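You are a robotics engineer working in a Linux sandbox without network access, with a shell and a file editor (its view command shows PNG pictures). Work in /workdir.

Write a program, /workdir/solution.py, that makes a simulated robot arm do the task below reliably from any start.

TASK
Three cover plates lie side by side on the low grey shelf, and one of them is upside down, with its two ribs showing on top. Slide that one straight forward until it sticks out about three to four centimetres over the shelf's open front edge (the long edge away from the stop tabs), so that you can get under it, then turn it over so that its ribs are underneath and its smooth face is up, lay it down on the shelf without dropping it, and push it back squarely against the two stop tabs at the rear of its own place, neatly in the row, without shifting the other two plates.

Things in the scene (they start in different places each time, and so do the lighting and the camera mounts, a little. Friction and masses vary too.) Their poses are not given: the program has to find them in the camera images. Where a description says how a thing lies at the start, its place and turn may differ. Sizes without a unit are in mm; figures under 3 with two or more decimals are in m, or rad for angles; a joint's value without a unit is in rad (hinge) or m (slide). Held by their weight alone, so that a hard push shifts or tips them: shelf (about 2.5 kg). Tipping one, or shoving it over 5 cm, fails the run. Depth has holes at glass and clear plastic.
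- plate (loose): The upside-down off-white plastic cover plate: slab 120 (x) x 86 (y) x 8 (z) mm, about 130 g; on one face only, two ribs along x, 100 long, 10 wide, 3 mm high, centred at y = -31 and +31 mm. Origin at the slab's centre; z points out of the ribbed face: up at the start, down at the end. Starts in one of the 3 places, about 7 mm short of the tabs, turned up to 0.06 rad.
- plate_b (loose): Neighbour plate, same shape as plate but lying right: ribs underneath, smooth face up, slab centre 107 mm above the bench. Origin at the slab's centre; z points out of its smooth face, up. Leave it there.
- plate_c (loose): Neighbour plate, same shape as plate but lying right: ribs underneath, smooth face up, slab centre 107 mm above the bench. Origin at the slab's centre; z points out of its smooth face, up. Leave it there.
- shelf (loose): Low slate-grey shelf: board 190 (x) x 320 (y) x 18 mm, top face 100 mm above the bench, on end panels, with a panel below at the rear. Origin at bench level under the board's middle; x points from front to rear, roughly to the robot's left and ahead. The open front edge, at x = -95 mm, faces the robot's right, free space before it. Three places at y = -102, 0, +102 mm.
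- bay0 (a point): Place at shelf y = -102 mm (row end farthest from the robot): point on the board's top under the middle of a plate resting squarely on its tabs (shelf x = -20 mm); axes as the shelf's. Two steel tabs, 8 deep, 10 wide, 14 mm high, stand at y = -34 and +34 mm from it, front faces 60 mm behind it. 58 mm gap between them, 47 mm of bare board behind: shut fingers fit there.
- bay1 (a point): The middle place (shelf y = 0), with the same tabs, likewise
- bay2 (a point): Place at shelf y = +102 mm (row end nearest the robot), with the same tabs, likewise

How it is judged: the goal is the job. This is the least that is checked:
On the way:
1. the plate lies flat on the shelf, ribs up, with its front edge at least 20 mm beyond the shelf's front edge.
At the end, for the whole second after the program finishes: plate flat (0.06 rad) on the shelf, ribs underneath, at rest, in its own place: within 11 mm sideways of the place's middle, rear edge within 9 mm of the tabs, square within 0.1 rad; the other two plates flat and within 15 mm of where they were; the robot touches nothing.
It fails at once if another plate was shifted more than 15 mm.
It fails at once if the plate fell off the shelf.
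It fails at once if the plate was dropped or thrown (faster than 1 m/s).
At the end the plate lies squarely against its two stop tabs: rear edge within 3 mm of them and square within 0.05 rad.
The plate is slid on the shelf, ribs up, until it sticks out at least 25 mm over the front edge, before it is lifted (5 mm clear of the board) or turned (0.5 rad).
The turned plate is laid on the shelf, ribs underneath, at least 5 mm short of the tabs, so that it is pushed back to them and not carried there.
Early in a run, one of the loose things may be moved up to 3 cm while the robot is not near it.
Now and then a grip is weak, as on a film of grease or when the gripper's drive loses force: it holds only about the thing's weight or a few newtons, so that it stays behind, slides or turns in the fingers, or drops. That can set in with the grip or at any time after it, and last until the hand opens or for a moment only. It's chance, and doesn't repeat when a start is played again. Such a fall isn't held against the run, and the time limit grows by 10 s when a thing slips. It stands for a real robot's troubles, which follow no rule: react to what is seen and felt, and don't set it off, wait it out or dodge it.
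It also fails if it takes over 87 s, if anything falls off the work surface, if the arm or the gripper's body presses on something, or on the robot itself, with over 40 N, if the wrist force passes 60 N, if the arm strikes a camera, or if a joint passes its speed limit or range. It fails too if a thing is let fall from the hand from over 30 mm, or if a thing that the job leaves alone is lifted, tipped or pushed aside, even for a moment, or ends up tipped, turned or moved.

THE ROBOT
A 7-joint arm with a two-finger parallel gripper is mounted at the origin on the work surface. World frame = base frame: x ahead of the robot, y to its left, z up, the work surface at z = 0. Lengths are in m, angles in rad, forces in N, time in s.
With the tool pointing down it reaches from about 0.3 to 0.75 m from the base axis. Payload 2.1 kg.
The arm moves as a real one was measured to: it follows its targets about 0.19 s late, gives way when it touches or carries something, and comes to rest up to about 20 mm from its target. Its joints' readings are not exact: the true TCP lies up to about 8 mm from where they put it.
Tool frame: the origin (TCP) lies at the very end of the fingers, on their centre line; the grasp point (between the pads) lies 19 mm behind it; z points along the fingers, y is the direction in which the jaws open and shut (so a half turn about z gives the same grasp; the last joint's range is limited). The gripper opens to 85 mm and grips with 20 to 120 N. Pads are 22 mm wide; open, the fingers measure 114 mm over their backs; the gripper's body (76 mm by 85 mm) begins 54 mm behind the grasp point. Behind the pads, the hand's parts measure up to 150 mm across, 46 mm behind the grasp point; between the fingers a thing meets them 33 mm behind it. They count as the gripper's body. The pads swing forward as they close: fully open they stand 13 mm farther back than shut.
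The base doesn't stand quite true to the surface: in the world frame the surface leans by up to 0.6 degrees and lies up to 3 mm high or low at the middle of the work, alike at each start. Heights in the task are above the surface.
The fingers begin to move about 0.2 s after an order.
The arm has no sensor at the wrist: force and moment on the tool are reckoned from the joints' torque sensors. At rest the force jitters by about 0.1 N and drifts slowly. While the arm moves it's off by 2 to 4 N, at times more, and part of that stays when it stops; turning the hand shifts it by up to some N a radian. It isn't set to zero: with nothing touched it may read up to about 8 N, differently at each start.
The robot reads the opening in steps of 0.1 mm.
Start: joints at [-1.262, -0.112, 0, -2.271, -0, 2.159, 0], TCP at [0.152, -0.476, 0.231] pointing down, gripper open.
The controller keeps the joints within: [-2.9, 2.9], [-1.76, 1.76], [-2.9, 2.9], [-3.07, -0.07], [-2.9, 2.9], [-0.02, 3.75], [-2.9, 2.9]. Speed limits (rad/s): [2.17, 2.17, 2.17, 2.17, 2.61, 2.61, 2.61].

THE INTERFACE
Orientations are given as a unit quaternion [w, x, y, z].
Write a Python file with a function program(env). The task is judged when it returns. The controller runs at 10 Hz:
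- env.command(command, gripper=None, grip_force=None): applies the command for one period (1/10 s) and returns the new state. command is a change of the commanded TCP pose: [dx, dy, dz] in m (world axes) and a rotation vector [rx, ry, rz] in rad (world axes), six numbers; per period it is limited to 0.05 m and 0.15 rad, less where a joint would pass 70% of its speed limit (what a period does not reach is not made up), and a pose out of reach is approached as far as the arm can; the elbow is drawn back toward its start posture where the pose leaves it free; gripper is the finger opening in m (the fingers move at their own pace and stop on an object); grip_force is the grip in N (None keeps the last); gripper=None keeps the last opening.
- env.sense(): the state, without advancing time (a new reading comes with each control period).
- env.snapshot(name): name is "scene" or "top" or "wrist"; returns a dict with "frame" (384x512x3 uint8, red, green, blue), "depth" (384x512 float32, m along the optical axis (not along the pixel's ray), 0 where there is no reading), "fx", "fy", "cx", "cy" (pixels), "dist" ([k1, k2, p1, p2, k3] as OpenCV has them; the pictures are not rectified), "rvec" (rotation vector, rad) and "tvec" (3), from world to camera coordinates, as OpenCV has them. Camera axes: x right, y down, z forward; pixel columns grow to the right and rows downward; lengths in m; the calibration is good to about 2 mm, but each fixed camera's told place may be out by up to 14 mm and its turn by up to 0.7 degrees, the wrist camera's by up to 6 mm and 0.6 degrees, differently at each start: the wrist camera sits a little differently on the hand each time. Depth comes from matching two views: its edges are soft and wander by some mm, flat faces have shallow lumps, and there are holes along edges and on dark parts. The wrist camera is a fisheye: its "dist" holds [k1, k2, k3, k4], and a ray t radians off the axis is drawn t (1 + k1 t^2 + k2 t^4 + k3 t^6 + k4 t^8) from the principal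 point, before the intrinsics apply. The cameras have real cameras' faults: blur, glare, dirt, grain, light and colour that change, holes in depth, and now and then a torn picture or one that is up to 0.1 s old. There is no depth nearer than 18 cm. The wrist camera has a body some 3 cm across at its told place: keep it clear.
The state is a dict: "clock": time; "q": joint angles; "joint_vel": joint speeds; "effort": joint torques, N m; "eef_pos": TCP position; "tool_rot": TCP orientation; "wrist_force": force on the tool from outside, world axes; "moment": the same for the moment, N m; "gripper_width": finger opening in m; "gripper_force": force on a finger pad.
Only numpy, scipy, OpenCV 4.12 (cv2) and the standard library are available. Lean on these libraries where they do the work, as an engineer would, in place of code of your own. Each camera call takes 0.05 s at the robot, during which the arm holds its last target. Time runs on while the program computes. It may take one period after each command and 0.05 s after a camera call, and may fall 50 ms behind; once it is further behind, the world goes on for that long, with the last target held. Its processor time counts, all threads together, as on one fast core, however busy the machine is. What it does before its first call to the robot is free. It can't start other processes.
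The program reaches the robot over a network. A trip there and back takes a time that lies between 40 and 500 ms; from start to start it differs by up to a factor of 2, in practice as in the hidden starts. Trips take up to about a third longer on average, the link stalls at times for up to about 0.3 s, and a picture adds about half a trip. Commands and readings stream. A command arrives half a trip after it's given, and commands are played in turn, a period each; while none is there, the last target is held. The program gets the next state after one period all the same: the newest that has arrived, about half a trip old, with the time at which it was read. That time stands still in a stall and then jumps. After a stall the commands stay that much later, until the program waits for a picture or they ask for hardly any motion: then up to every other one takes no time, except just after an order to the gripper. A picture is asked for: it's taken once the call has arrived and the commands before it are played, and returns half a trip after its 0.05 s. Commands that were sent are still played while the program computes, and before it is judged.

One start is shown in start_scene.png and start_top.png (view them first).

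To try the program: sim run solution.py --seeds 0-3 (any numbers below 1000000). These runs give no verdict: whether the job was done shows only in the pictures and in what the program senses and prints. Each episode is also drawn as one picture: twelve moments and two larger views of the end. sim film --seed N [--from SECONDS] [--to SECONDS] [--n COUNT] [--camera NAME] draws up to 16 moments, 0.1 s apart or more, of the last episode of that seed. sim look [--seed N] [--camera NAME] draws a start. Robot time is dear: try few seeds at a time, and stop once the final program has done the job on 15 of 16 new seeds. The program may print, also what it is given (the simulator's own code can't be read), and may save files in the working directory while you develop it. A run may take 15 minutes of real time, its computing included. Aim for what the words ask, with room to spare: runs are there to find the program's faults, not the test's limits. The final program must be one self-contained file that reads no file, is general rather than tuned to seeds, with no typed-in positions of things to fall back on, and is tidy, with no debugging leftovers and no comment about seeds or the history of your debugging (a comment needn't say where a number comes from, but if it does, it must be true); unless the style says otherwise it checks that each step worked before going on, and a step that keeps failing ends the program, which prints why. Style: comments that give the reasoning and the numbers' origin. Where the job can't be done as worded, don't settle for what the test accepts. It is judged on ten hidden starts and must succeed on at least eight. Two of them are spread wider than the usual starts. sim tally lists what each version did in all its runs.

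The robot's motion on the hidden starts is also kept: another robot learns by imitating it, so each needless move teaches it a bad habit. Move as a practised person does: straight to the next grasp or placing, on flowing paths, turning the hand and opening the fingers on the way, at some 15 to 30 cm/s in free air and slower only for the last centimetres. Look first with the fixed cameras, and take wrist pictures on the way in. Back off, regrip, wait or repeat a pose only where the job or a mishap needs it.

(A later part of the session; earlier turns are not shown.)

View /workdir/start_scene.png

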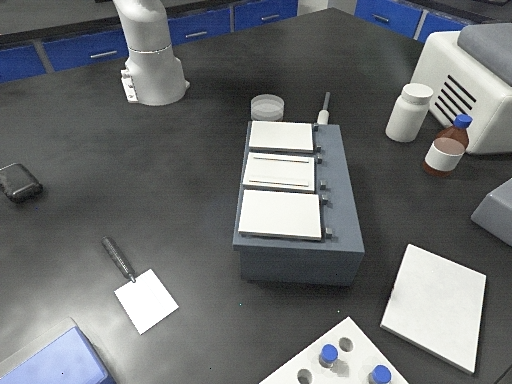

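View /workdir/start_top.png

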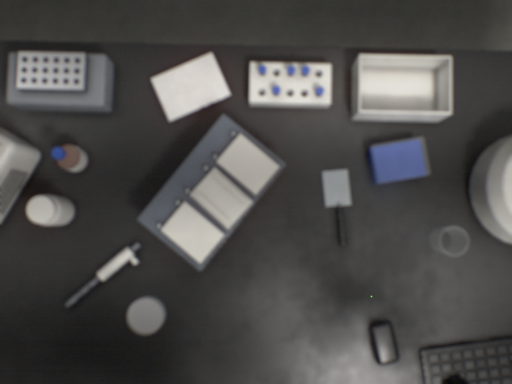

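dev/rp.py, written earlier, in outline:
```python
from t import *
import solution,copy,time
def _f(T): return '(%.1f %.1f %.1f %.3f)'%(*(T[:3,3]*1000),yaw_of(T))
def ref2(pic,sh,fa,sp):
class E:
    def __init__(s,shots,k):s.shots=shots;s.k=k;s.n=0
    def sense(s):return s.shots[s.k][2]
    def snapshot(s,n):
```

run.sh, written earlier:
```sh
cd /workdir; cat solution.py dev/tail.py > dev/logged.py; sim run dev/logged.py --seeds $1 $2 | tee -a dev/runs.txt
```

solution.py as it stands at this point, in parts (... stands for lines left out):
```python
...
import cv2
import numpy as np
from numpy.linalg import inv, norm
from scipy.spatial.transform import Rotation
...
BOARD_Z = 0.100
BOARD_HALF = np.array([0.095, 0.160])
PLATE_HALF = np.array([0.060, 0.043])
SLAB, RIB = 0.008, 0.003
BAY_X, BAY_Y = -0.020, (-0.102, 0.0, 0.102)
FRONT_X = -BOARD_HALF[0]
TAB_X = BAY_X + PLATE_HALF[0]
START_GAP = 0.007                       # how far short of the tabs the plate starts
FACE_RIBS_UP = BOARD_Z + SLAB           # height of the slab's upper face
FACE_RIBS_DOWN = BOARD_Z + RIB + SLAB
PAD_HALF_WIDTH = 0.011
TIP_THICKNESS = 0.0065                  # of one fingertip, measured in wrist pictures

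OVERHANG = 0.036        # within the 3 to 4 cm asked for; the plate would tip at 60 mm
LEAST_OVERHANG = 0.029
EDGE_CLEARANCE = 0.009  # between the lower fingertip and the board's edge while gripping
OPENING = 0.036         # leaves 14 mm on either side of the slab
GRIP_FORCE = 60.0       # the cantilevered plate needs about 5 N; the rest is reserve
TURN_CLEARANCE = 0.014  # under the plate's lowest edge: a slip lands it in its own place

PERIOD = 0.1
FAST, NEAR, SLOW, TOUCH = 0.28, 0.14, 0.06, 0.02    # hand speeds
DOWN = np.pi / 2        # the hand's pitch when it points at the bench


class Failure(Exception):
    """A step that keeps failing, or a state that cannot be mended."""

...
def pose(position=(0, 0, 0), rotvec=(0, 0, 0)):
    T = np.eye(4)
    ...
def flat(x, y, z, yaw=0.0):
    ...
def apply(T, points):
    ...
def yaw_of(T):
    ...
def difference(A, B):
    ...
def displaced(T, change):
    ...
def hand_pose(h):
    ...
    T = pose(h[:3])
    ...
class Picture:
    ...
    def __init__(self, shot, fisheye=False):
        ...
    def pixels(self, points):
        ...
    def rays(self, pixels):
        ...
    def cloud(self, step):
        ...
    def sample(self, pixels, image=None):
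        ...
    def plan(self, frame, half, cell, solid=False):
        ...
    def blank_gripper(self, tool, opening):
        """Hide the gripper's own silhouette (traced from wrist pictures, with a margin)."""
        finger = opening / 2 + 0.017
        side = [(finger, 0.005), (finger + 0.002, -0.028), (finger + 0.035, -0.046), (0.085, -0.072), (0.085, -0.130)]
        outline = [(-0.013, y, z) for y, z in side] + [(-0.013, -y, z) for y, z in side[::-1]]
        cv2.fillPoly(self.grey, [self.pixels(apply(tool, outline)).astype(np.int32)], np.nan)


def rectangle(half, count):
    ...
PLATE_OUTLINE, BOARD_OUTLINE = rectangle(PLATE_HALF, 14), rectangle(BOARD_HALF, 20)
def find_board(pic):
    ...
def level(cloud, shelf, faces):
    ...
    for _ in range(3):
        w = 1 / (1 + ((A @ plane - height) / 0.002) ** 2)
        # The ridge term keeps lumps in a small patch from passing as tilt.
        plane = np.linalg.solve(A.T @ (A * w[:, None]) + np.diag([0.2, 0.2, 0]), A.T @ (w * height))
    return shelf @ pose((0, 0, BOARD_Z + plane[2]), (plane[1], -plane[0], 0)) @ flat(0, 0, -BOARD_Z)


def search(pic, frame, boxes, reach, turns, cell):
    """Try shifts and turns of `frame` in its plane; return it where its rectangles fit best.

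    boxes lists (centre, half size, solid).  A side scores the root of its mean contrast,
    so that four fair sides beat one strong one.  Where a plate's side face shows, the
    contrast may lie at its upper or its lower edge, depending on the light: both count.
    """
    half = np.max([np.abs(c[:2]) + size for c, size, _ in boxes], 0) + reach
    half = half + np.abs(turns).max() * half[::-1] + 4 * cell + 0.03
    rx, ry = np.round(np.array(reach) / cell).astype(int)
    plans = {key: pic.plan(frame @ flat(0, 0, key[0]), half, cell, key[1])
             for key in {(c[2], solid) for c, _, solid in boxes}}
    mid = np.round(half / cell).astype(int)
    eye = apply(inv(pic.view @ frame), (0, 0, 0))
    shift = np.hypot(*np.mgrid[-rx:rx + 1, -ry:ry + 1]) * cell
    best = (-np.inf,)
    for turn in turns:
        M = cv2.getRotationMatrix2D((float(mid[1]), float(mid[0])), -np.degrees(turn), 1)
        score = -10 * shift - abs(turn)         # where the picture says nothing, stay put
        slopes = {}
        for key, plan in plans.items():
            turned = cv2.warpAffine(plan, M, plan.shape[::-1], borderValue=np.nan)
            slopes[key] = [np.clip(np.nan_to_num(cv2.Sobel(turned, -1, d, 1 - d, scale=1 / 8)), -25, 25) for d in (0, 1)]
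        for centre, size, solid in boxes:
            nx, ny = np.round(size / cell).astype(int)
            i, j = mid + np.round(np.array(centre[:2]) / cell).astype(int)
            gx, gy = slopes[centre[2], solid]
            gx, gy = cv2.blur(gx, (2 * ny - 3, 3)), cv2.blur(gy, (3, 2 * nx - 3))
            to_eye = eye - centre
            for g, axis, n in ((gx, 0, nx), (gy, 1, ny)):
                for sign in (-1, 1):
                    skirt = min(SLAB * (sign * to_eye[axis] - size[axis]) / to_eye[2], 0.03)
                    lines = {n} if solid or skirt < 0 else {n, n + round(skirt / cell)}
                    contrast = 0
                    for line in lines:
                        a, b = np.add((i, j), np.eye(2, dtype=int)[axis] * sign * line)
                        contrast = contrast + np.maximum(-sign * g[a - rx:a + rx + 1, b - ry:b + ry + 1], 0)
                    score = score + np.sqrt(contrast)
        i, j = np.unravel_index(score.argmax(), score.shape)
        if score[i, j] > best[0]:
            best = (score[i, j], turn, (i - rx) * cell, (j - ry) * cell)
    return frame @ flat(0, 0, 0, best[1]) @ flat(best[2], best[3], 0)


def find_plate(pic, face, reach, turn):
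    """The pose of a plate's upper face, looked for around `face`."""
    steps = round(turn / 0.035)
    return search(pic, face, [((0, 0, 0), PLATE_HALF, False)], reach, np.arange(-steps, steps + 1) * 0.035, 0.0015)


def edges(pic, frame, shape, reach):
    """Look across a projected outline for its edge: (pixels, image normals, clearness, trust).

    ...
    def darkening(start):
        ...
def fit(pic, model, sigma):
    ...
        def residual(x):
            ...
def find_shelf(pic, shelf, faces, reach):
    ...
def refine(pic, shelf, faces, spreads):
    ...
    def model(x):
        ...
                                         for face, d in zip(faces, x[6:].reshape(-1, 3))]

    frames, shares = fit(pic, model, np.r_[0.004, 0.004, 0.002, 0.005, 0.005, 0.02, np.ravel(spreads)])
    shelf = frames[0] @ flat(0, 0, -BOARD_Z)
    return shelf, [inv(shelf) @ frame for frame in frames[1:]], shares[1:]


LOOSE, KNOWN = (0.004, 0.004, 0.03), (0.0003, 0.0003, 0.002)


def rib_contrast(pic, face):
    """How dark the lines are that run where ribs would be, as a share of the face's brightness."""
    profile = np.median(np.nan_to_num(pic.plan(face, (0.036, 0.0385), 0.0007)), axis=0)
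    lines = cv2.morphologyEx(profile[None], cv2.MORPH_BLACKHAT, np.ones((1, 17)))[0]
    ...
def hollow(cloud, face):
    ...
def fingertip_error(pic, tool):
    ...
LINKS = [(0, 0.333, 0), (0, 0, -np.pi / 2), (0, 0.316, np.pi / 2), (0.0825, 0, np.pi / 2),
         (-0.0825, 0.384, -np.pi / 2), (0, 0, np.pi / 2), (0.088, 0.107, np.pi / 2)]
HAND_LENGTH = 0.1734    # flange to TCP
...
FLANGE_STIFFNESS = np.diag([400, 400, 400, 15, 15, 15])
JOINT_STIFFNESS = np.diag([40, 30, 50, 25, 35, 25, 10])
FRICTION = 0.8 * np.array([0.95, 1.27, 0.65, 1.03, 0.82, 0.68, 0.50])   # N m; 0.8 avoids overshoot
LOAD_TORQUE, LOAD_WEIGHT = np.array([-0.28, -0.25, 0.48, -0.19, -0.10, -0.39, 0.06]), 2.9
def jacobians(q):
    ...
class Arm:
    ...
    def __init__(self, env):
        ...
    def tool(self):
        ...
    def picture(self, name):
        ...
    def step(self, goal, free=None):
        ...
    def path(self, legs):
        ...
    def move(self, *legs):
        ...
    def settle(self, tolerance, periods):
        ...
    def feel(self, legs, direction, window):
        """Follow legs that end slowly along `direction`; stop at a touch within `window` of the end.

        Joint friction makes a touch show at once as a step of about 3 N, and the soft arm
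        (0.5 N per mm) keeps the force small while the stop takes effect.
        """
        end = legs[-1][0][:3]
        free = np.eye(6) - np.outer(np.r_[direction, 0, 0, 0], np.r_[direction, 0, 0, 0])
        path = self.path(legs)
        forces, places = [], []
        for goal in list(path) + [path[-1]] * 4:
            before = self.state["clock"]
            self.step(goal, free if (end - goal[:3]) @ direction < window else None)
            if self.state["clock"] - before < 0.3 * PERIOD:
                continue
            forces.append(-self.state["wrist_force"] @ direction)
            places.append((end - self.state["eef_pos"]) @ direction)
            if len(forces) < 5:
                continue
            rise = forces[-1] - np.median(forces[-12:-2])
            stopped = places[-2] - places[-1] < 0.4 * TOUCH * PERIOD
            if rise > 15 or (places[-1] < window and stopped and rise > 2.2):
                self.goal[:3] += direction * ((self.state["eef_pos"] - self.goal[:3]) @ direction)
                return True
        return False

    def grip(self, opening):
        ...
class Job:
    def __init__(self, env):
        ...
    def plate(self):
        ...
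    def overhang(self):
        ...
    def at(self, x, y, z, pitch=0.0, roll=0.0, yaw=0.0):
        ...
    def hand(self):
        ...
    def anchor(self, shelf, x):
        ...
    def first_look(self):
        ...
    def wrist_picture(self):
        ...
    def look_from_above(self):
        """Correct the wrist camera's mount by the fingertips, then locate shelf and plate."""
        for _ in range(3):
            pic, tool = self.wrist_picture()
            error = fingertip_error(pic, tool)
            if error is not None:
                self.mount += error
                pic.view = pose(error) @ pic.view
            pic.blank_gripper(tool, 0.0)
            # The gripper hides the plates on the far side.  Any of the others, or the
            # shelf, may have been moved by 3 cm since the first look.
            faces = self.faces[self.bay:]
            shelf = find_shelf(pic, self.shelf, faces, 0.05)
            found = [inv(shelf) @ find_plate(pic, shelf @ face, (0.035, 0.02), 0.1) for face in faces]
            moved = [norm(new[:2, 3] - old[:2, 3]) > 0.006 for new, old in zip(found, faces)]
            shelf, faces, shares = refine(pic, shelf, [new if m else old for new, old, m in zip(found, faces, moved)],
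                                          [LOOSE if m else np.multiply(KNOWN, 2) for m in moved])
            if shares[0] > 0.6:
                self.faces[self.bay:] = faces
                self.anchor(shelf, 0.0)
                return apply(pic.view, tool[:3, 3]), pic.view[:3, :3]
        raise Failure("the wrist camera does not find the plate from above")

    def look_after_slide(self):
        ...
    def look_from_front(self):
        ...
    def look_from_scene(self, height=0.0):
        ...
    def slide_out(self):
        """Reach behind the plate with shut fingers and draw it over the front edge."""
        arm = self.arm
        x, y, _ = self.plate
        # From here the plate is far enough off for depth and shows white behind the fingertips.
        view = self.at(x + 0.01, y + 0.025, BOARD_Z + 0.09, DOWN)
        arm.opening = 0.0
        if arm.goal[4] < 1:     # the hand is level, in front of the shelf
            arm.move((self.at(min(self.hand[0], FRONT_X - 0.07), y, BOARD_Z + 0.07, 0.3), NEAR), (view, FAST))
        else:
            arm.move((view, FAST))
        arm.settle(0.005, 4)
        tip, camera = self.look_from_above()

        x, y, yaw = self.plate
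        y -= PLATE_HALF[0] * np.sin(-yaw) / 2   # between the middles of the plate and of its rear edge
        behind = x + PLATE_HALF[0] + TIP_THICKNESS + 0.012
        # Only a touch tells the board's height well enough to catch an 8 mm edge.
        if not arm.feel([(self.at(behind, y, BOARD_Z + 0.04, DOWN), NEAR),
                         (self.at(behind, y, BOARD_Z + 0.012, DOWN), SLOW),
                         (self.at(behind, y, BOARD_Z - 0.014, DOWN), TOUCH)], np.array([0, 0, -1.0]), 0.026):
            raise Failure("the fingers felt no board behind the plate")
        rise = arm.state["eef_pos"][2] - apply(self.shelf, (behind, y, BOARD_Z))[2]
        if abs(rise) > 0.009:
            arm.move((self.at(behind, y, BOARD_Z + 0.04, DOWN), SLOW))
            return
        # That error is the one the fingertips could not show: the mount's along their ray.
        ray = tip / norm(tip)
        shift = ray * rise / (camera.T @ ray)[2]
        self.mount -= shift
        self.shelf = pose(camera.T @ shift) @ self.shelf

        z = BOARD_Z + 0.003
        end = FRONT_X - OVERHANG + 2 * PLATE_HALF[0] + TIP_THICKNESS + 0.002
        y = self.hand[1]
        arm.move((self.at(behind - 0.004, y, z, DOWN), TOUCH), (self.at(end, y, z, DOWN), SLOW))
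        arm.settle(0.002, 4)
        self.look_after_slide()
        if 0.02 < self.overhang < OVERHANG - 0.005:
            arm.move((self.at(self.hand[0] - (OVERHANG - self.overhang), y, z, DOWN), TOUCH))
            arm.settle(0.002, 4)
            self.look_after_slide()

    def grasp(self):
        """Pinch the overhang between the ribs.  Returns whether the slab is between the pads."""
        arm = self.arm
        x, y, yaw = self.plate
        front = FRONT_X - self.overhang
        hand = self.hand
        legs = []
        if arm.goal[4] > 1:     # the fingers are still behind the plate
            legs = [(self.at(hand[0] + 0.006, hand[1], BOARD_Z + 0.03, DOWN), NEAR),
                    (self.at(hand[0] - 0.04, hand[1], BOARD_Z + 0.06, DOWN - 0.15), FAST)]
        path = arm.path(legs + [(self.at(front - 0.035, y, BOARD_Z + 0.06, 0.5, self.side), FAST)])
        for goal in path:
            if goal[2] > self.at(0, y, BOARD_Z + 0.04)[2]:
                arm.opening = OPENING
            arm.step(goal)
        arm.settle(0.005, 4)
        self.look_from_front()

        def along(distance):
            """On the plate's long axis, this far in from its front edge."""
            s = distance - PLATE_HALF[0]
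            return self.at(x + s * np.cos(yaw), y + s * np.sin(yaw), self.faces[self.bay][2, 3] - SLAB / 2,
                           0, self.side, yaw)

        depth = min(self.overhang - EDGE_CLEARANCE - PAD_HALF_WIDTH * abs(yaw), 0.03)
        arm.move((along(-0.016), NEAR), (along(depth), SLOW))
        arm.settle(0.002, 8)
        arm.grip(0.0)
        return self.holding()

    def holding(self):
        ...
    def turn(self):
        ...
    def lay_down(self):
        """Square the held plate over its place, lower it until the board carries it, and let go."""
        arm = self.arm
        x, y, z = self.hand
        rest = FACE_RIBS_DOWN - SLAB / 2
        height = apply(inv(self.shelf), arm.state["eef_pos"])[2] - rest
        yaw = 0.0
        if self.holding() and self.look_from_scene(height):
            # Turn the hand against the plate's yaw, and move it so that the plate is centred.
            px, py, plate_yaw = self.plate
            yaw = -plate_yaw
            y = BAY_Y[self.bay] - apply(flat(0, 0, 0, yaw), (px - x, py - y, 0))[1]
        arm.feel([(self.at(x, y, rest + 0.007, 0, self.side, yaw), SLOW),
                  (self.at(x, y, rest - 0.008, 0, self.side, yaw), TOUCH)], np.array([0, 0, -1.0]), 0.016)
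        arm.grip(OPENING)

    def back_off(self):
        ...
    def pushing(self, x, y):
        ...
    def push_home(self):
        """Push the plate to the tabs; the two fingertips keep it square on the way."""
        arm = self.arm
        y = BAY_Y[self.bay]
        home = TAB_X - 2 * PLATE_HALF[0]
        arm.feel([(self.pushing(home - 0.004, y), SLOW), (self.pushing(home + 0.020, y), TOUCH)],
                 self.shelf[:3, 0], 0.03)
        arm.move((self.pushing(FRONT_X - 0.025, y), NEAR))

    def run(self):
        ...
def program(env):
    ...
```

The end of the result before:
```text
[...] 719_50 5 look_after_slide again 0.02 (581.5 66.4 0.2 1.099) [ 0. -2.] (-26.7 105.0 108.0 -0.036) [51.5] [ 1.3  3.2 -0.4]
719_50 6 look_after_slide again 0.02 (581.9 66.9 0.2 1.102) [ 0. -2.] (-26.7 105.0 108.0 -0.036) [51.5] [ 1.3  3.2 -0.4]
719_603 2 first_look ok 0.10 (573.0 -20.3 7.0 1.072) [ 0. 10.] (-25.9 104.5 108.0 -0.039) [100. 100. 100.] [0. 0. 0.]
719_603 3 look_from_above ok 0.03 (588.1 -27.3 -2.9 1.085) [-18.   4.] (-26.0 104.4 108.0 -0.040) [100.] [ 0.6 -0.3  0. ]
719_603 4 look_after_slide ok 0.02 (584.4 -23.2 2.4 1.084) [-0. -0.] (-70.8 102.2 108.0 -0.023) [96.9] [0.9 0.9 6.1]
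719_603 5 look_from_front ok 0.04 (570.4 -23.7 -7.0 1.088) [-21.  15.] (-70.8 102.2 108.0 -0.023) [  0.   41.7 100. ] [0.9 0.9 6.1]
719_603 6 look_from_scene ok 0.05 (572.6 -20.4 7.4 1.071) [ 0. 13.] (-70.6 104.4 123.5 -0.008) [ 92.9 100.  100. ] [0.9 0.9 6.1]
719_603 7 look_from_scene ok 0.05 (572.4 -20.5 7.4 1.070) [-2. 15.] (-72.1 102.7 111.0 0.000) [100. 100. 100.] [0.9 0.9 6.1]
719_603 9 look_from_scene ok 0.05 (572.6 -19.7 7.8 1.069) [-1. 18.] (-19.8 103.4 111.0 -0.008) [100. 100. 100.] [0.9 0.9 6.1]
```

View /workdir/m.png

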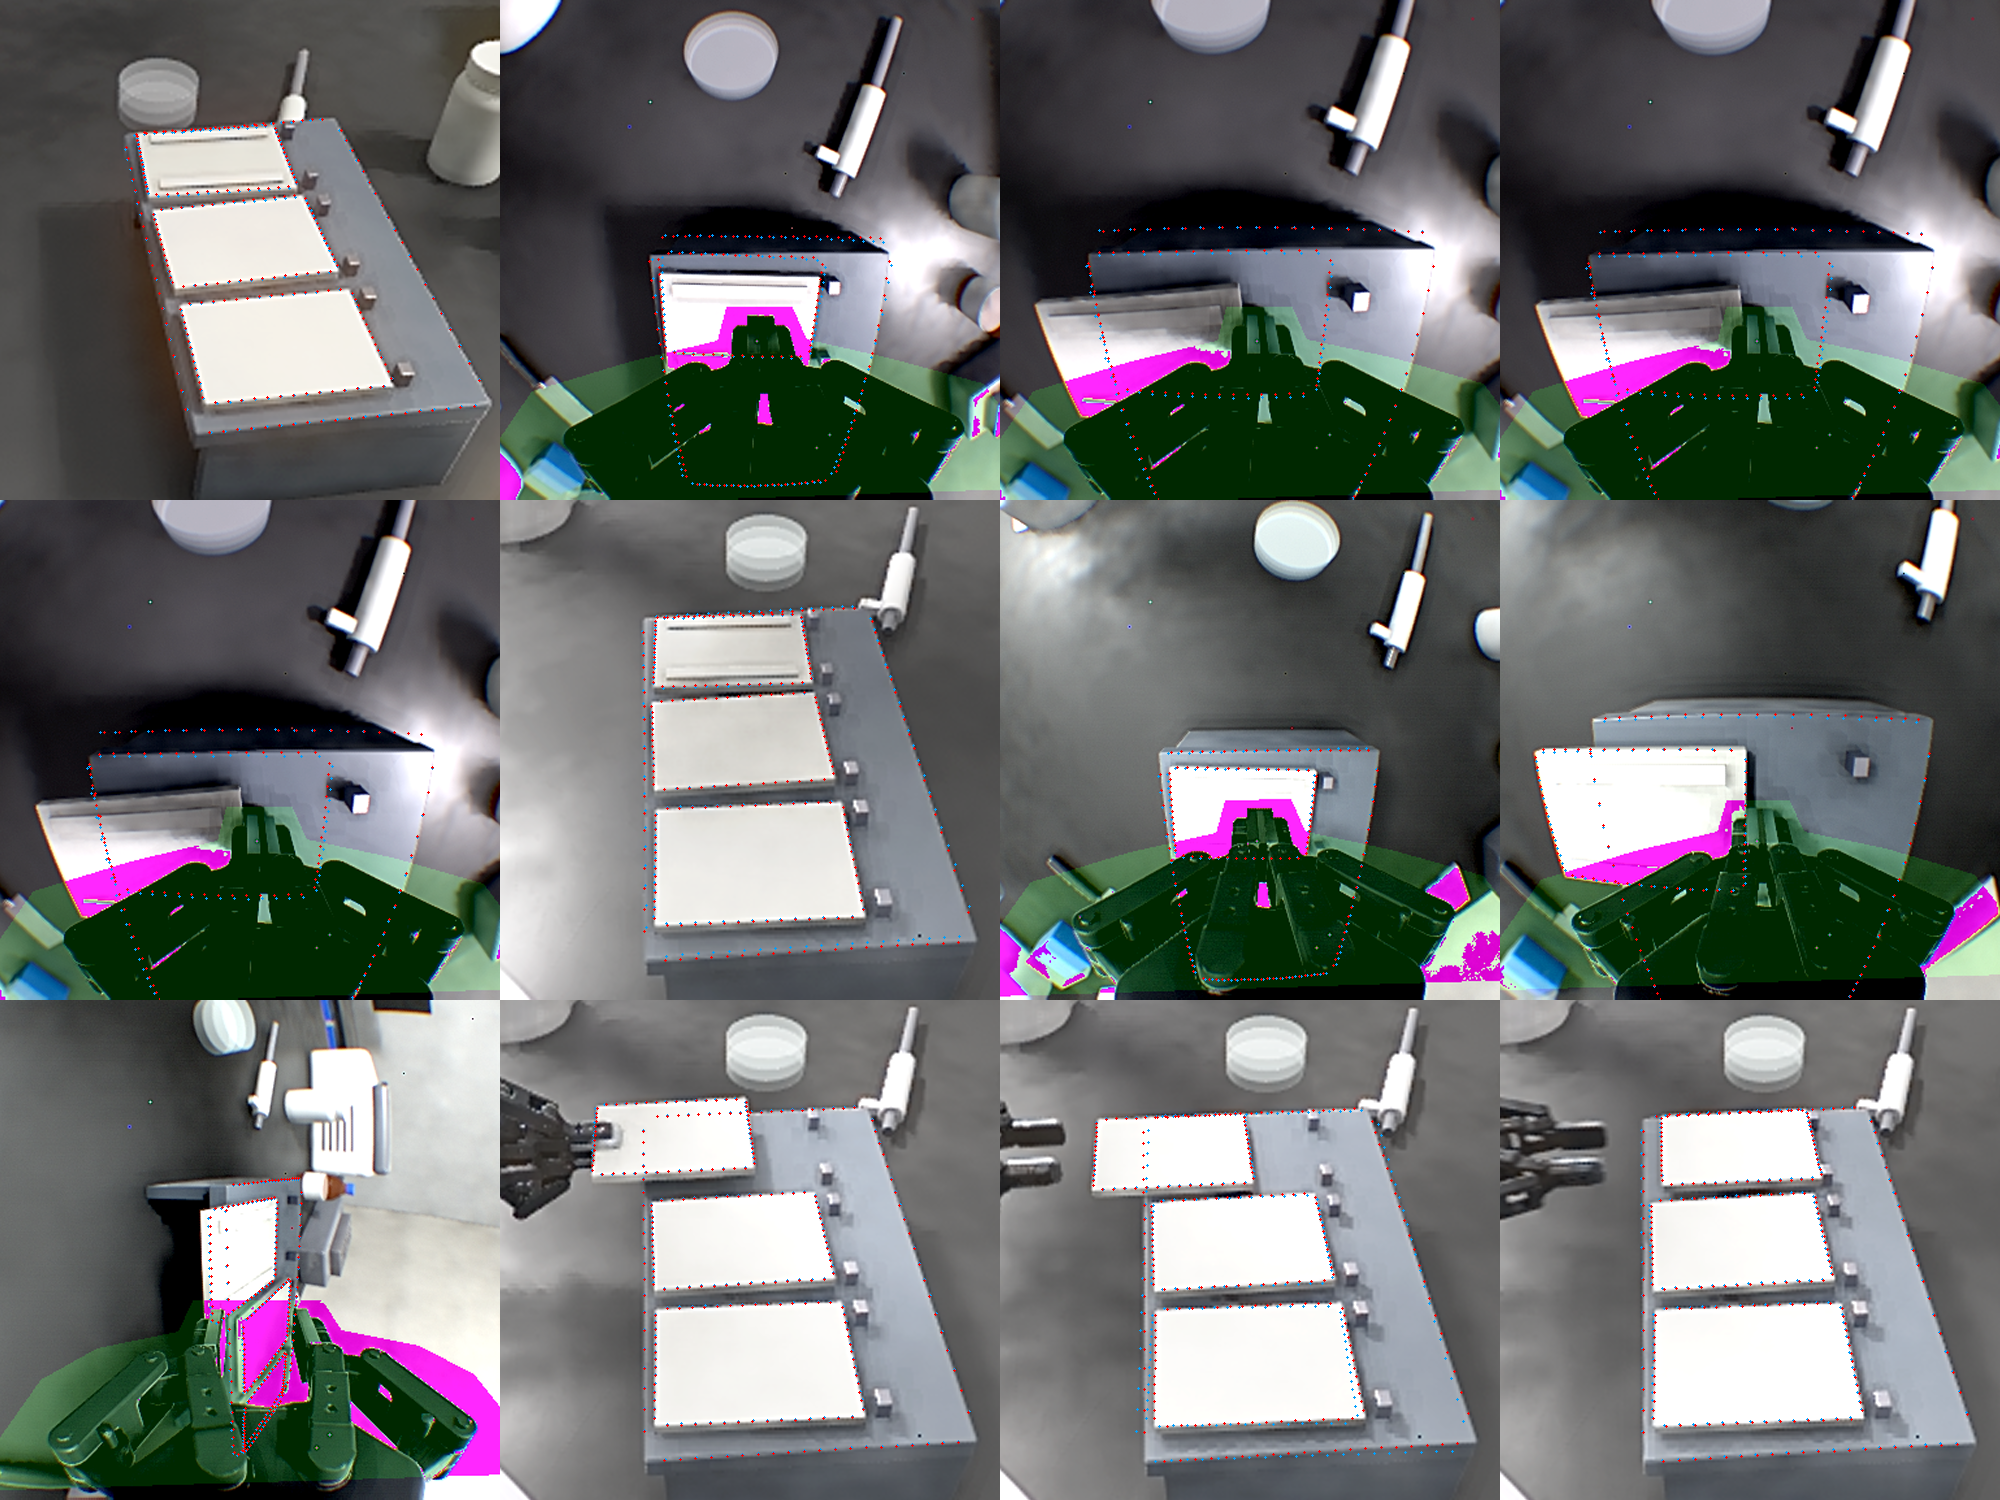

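```bash
cd /workdir; python3 - <<'E'
s=open('solution.py').read()
a=s.index("def search(");b=s.index("def find_plate")
s=s[:a]+'''def search(pic, frame, boxes, reach, turns, cell):
    """Try shifts and turns of `frame` in its plane; return it where its rectangles fit best.

    boxes lists (centre, half size, solid).  A side scores the root of its mean contrast,
    so that four fair sides beat one strong one, times the brightness just inside it, so
    that the grey board's edge does not pass for a white plate's.  Where a plate's side
    face shows, the light may put the contrast at its upper or its lower edge: both count.
    """
    half = np.max([np.abs(c[:2]) + size for c, size, _ in boxes], 0) + reach
    half = half + np.abs(turns).max() * half[::-1] + 4 * cell + 0.03
    plans = {key: pic.plan(frame @ flat(0, 0, key[0]), half, cell, key[1])
             for key in {(c[2], solid) for c, _, solid in boxes}}
    whites = {key: max(np.percentile(np.nan_to_num(plan), 92), 1) for key, plan in plans.items()}
    mid = np.round(half / cell).astype(int)
    rx, ry = np.round(np.array(reach) / cell).astype(int)
    eye = apply(inv(pic.view @ frame), (0, 0, 0))

    def around(image, at):
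        return image[at[0] - rx:at[0] + rx + 1, at[1] - ry:at[1] + ry + 1]

    best = (-np.inf,)
    for turn in turns:
        M = cv2.getRotationMatrix2D((float(mid[1]), float(mid[0])), -np.degrees(turn), 1)
        turned = {key: cv2.warpAffine(plan, M, plan.shape[::-1], borderValue=np.nan) for key, plan in plans.items()}
        # A slight pull toward the first guess decides where the picture does not.
        score = -20 * cell * np.hypot(*np.mgrid[-rx:rx + 1, -ry:ry + 1]) - abs(turn)
        for centre, size, solid in boxes:
            plan = turned[centre[2], solid]
            light = np.minimum(np.nan_to_num(plan / whites[centre[2], solid], nan=1), 1)
            n = np.round(size / cell).astype(int)
            at = mid + np.round(np.array(centre[:2]) / cell).astype(int)
            to_eye = eye - centre
            for axis, across in enumerate(np.eye(2, dtype=int)):
                strip = (2 * n[1] - 3, 3) if axis == 0 else (3, 2 * n[0] - 3)
                slope = np.nan_to_num(cv2.Sobel(plan, -1, axis, 1 - axis, scale=1 / 8))
                slope, inside = cv2.blur(np.clip(slope, -25, 25), strip), cv2.blur(light, strip)
                for sign in (-1, 1):
                    skirt = min(SLAB * (sign * to_eye[axis] - size[axis]) / to_eye[2], 0.03)
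                    lines = {0} if solid or skirt < 0 else {0, round(skirt / cell)}
                    contrast = sum(np.maximum(-sign * around(slope, at + sign * across * (n + line)), 0) for line in lines)
                    score = score + np.sqrt(contrast) * around(inside, at + sign * across * (n - 3))
        i, j = np.unravel_index(score.argmax(), score.shape)
        if score[i, j] > best[0]:
            best = (score[i, j], turn, (i - rx) * cell, (j - ry) * cell)
    return frame @ flat(0, 0, 0, best[1]) @ flat(best[2], best[3], 0)


'''+s[b:]
s=s.replace("(finger + 0.002, -0.028), (finger + 0.035, -0.046), (0.085, -0.072)","(finger + 0.002, -0.032), (finger + 0.035, -0.052), (0.085, -0.080)")
s=s.replace("view = self.at(x + 0.01, y + 0.025,","view = self.at(x + 0.01, y + 0.015,")
open('solution.py','w').write(s)
E
cd dev; python3 rp.py 719_50 719_603 719_386 +above +front +slide; cat > x.py <<'E'
from rp import *
for name in sys.argv[1:]:
  log,shots=load(name)
  for k,(n,sh,st,tag,i,vs) in enumerate(shots):
    if tag!='extra':continue
    j=Job.__new__(Job);j.arm=Arm(E(shots,k));vars(j).update(copy.deepcopy(vs));S0=j.shelf.copy();j.look_from_front()
    p=(-.095,BAY_Y[j.bay],.1);print(name,(apply(inv(S0)@j.shelf,p)-p)*1000,(yaw_of(j.shelf)-yaw_of(S0))*1000,np.array(last['r'][2])*100)
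E
python3 x.py 719_603 719_386
```

View /workdir/m.png

```text
719_50 3 look_from_above ok 0.15 (592.5 58.9 2.8 1.110) [-15.   0.] (-26.9 104.8 108.0 -0.037) [61.1] [ 1.3  3.2 -0.6]
719_50 4 look_after_slide ok 0.02 (581.6 66.1 1.4 1.094) [-1. -1.] (-71.3 83.7 108.0 0.112) [96.] [ 1.3  3.2 -0.4]
719_50 5 look_after_slide ok 0.02 (581.4 66.0 3.2 1.110) [-1.  0.] (-68.1 85.6 108.0 0.092) [100.] [ 1.3  3.2 -0.4]
719_50 6 look_after_slide ok 0.02 (581.9 66.4 2.8 1.111) [-1.  0.] (-68.9 85.8 108.0 0.091) [100.] [ 1.3  3.2 -0.4]
719_603 3 look_from_above ok 0.04 (588.0 -27.3 -2.9 1.085) [-18.   4.] (-26.0 104.4 108.0 -0.040) [100.] [ 0.6 -0.3  0. ]
719_603 4 look_after_slide ok 0.02 (584.5 -23.0 2.2 1.085) [-0.  0.] (-71.1 102.2 108.0 -0.028) [93.8] [0.9 0.9 6.1]
719_603 5 look_from_front ok 0.04 (570.4 -23.7 -7.0 1.088) [-21.  15.] (-70.8 102.2 108.0 -0.023) [  0.   41.7 100. ] [0.9 0.9 6.1]
719_386 3 look_from_above ok 0.05 (554.6 -22.3 -1.4 0.922) [-20.  -9.] (-28.4 -1.5 108.0 -0.040) [100. 100.] [ 2.2 -2.2  0.2]
719_386 4 look_after_slide ok 0.02 (551.9 -17.9 1.0 0.926) [-12.  -5.] (-70.4 -2.2 108.0 -0.017) [100. 100.] [ 2.4 -1.5  3.9]
719_386 5 look_from_front ok 0.04 (537.6 -14.6 -6.7 0.933) [-10.  21.] (-70.4 -2.2 108.0 -0.016) [ 37.5 100.  100. ] [ 2.4 -1.5  3.9]
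719_603 [ 6.4 -0.2  1.2] -1.10317378145397 [98.2 96.4 97.2]
719_386 [ 2.8 -0.4  2.4] 6.615042011182459 [ 91.1 100.  100. ]
```

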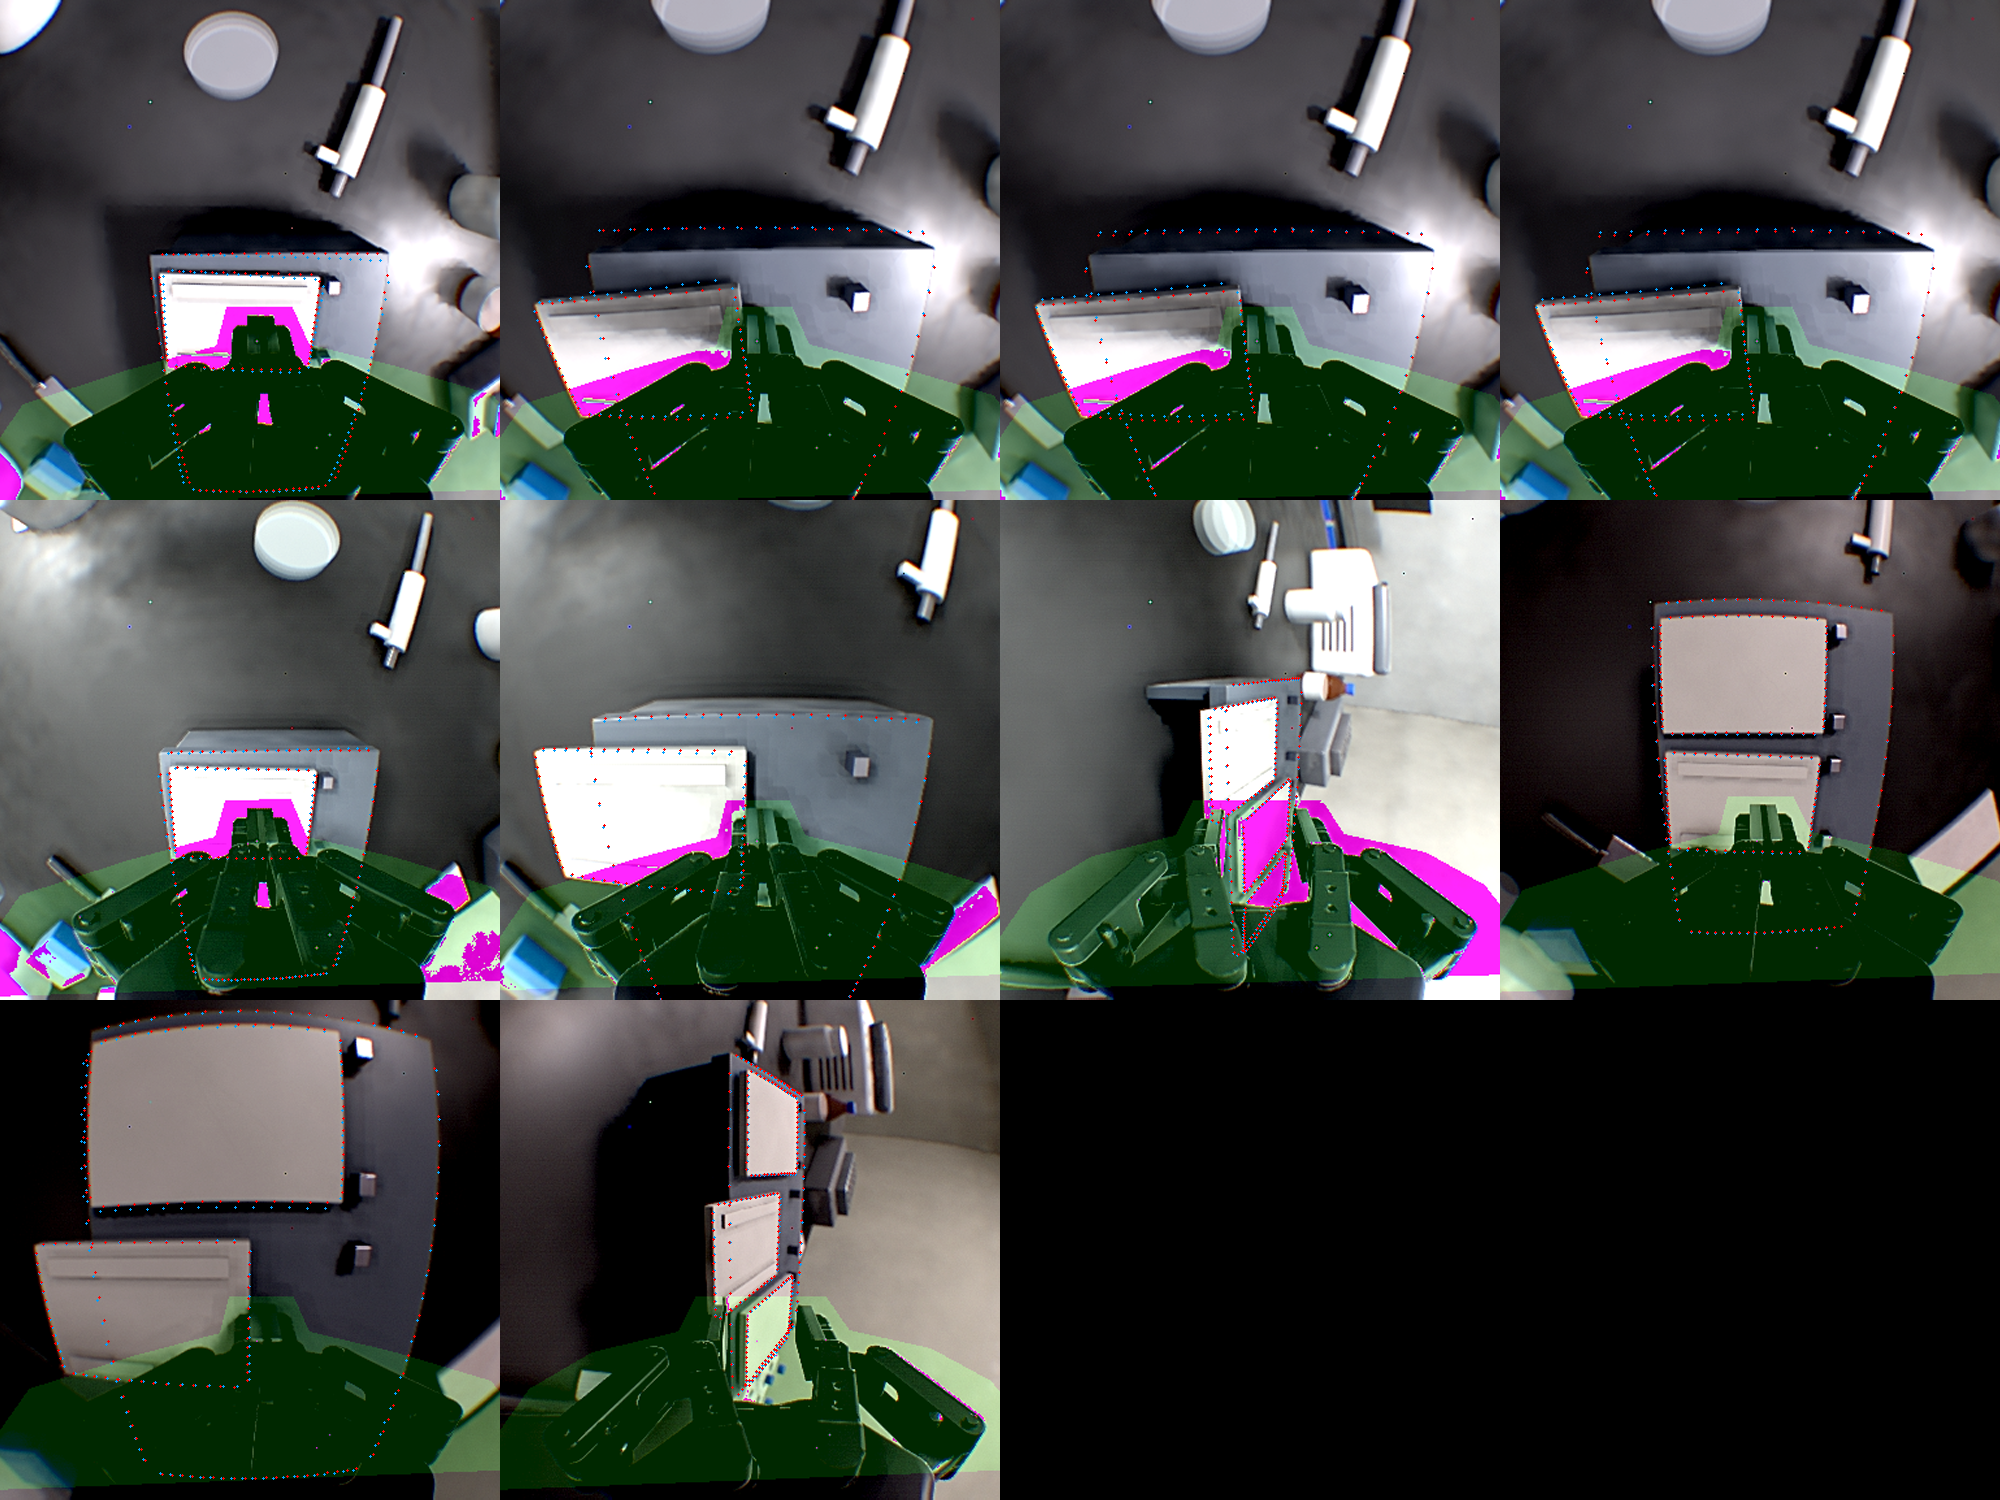

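```bash
cd /workdir; python3 - <<'E'
s=open('solution.py').read()
s=s.replace("[LOOSE if m else np.multiply(KNOWN, 2) for m in moved]","[LOOSE if m else FAIR for m in moved]")
s=s.replace("LOOSE, KNOWN = (0.004, 0.004, 0.03), (0.0003, 0.0003, 0.002)","LOOSE, FAIR, KNOWN = (0.004, 0.004, 0.03), (0.0006, 0.0012, 0.005), (0.0003, 0.0003, 0.002)")
s=s.replace("(places[-1] < window and stopped and rise > 2.2)","(places[-1] < window and rise > (2.2 if stopped else 4.5))")
s=s.replace("FAST, NEAR, SLOW, TOUCH = 0.28, 0.14, 0.06, 0.02","FAST, NEAR, SLOW, TOUCH = 0.28, 0.15, 0.06, 0.018")
s=s.replace("""        y = BAY_Y[self.bay]
        home = TAB_X - 2 * PLATE_HALF[0]
        arm.feel([(self.pushing(home - 0.004, y), SLOW), (self.pushing(home + 0.020, y), TOUCH)],
                 self.shelf[:3, 0], 0.03)""","""        self.look_from_front()
        y = BAY_Y[self.bay]
        home = TAB_X - 2 * PLATE_HALF[0] + 0.002    # the part-open pads stand 2 mm behind the TCP
        arm.feel([(self.pushing(home - 0.005, y), SLOW), (self.pushing(home + 0.014, y), 0.7 * TOUCH)],
                 self.shelf[:3, 0], 0.024)""")
s=s.replace("arm.settle(0.002, 8)","arm.settle(0.003, 8)").replace("EDGE_CLEARANCE = 0.009","EDGE_CLEARANCE = 0.008")
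open('solution.py','w').write(s)
E
sed -i 's/EXTRA=True/EXTRA=False/' dev/tail.py; sh dev/run.sh 3,6,7,8 2>&1 || true
```

```text
seed 3: ran (27.04 s, 0.53 s of it while the program computed)
  peaks (forces smoothed over 0.04 s; joint_speed as a share of its limit): {'wrist_N': 10.5, 'joint_speed': 0.51}
  printed:
    0.6 first_look bay 2 S (587.4 66.1 -6.7 1.103) P (-26.5 105.0 108.0 -0.037) up [1.   1.   0.79] 
    4.1 look_from_above bay 2 S (592.6 60.4 2.1 1.111) P (-26.9 103.6 108.0 -0.037) up [0.97] [ 1.3  3.2 -0.6]
    6.4    feel True [ 51.2 102.   99.8] w 0.0 f 4.3
    8.4 look_after_slide bay 2 S (592.7 60.3 2.0 1.111) P (-69.6 100.1 108.0 -0.010) up [0.9] [ 1.3  3.1 -0.8]
    10.9 look_from_front bay 2 S (579.5 62.1 -5.3 1.117) P (-69.6 100.1 108.0 -0.010) up [0.   0.42 1.  ] 
    13.7    grip None [-103.8   99.3  106.7] w 6.6 f 61.2
    17.8 look_from_scene bay 2 S (579.5 62.1 -5.3 1.117) P (-73.6 95.7 124.6 -0.039) dn [0.95 1.   1.  ] 
    19.1    feel True [-104.   107.5  109.2] w 6.6 f 61.1
    19.7    grip None [-103.3  105.3  113.9] w 36.0 f 0.0
    21.9 look_from_scene bay 2 S (579.5 62.1 -5.3 1.117) P (-70.6 105.0 111.0 -0.001) dn [1. 1. 1.] 
    22.2 look_from_front bay 2 S (580.1 69.0 -2.7 1.129) P (-70.6 105.0 111.0 -0.001) dn [0.86 0.84 1.  ] 
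    24.6    feel True [-76.9 101.4 116.3] w 36.0 f 2.0
    25.6 look_from_scene bay 2 S (580.1 69.0 -2.7 1.129) P (-18.9 104.9 111.0 0.001) dn [1. 1. 1.] 
    The plate lies ribs down against its tabs.
    /workdir/data/r_219808_622.pkl
seed 6: ran (27.62 s, 0.5 s of it while the program computed)
  peaks (forces smoothed over 0.04 s; joint_speed as a share of its limit): {'wrist_N': 10.39, 'joint_speed': 0.48}
  printed:
    0.6 first_look bay 1 S (540.9 -74.6 3.1 1.129) P (-27.4 0.2 108.0 0.006) up [1. 1. 1.] 
    3.9 look_from_above bay 1 S (539.7 -83.9 1.9 1.135) P (-27.6 0.1 108.0 0.007) up [1. 1.] [ 3.8  4.4 -0.9]
    6.2    feel True [ 49.9  -0.5 100. ] w 0.0 f 4.3
    8.4 look_after_slide bay 1 S (539.7 -83.9 1.9 1.135) P (-77.9 0.6 108.0 -0.008) up [0.85 1.  ] [ 3.8  4.4 -1. ]
    11.4 look_from_front bay 1 S (528.4 -78.0 -7.2 1.136) P (-77.9 0.6 108.0 -0.008) up [0.62 1.   1.  ] 
    14.5    grip None [-109.     1.1  106.5] w 6.7 f 60.2
    18.6 look_from_scene bay 1 S (528.4 -78.0 -7.2 1.136) P (-74.0 -0.3 126.1 0.006) dn [0.77 1.   0.86] 
    19.7    feel True [-107.5    2.4  109.3] w 6.7 f 60.2
    20.1    grip None [-107.7   -0.   111.1] w 30.0 f 0.0
    22.5 look_from_scene bay 1 S (528.4 -78.0 -7.2 1.136) P (-74.2 5.7 111.0 -0.032) dn [1. 1. 1.] 
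    22.8 look_from_front bay 1 S (529.6 -76.0 -4.8 1.144) P (-74.2 5.7 111.0 -0.032) dn [0.91 1.   0.96] 
    25.1    feel True [-7.660e+01 -1.000e-01  1.168e+02] w 36.0 f 1.4
    26.2 look_from_scene bay 1 S (529.6 -76.0 -4.8 1.144) P (-19.9 7.7 111.0 -0.000) dn [1. 1. 1.] 
    The plate lies ribs down against its tabs.
    /workdir/data/r_219808_273.pkl
seed 7: ran (27.62 s, 0.38 s of it while the program computed)
  peaks (forces smoothed over 0.04 s; joint_speed as a share of its limit): {'wrist_N': 8.39, 'joint_speed': 0.59}
  printed:
    0.5 first_look bay 2 S (597.2 115.8 2.8 0.973) P (-27.3 103.9 108.0 0.033) up [1. 1. 1.] 
    4.2 look_from_above bay 2 S (609.2 106.2 0.4 0.996) P (-27.3 102.6 108.0 0.034) up [1.] [-0.6  3.2 -0.5]
    6.4    feel True [ 50.8 102.9 101.7] w 0.0 f 1.9
    8.4 look_after_slide bay 2 S (608.3 106.8 2.1 0.996) P (-68.7 103.6 108.0 0.004) up [0.91] [-0.6  3.6  1.4]
    11.1 look_from_front bay 2 S (596.1 109.6 -4.2 0.996) P (-68.7 103.6 108.0 0.004) up [0.   0.46 1.  ] 
    14.7    grip None [-103.9  103.6  106.2] w 6.6 f 62.3
    18.8 look_from_scene bay 2 S (596.1 109.6 -4.2 0.996) P (-69.1 92.6 124.1 -0.021) dn [0.91 1.   1.  ] 
    19.9    feel True [-103.3  110.4  109.5] w 6.6 f 62.2
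    20.4    grip None [-102.2  108.7  112. ] w 34.7 f 0.0
    22.6 look_from_scene bay 2 S (596.1 109.6 -4.2 0.996) P (-67.5 105.3 111.0 -0.004) dn [0.98 1.   1.  ] 
    22.9 look_from_front bay 2 S (594.3 113.4 -0.8 0.999) P (-67.5 105.3 111.0 -0.004) dn [0.84 0.8  1.  ] 
    25.3    feel True [-76.  101.8 116.6] w 36.0 f 2.0
    26.2 look_from_scene bay 2 S (594.3 113.4 -0.8 0.999) P (-19.6 109.2 111.0 0.007) dn [0.96 1.   1.  ] 
    The plate lies ribs down against its tabs.
    /workdir/data/r_219808_138.pkl
seed 8: ran (27.31 s, 0.61 s of it while the program computed)
  peaks (forces smoothed over 0.04 s; joint_speed as a share of its limit): {'wrist_N': 8.32, 'joint_speed': 0.49}
  printed:
    0.5 first_look bay 0 S (553.5 -40.7 -8.1 1.123) P (-26.0 -101.1 108.0 -0.043) up [1. 1. 1.] 
    4.1 look_from_above bay 0 S (548.1 -45.8 -0.9 1.129) P (-26.3 -102.1 108.0 -0.041) up [1. 1. 1.] [-1.   4.4 -0.7]
    6.3    feel True [  51.7 -103.9  102.8] w 0.0 f 2.5
    8.2 look_after_slide bay 0 S (546.6 -45.2 1.9 1.129) P (-71.2 -103.3 108.0 -0.033) up [0.91 1.  ] [-0.9  5.2  2.5]
    10.9 look_from_front bay 0 S (536.3 -41.2 -6.3 1.135) P (-71.2 -103.3 108.0 -0.033) up [1. 1. 1.] 
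    14.3    grip None [-103.5 -101.9  105. ] w 6.7 f 61.3
    18.3 look_from_scene bay 0 S (536.3 -41.2 -6.3 1.135) P (-69.0 -99.9 123.9 -0.037) dn [0.89 0.96 1.  ] 
    19.5    feel True [-102.6 -106.3  107.3] w 6.7 f 61.2
    20.0    grip None [-104.5 -106.4  110.5] w 34.7 f 0.0
    22.3 look_from_scene bay 0 S (536.3 -41.2 -6.3 1.135) P (-69.0 -100.2 111.0 0.002) dn [1. 1. 1.] 
    22.6 look_from_front bay 0 S (540.0 -39.1 -5.4 1.136) P (-69.0 -100.2 111.0 0.002) dn [1. 1. 1.] 
    24.9    feel True [ -78.3 -102.   115.7] w 36.0 f 1.8
    25.8 look_from_scene bay 0 S (540.0 -39.1 -5.4 1.136) P (-20.0 -100.9 111.0 0.001) dn [1. 1. 1.] 
    The plate lies ribs down against its tabs.
    /workdir/data/r_219808_611.pkl
seed 3 drawn, picture: /workdir/pics/film_41_3.png
seed 6 drawn, picture: /workdir/pics/film_41_6.png
seed 7 drawn, picture: /workdir/pics/film_41_7.png
seed 8 drawn, picture: /workdir/pics/film_41_8.png
4 run
```

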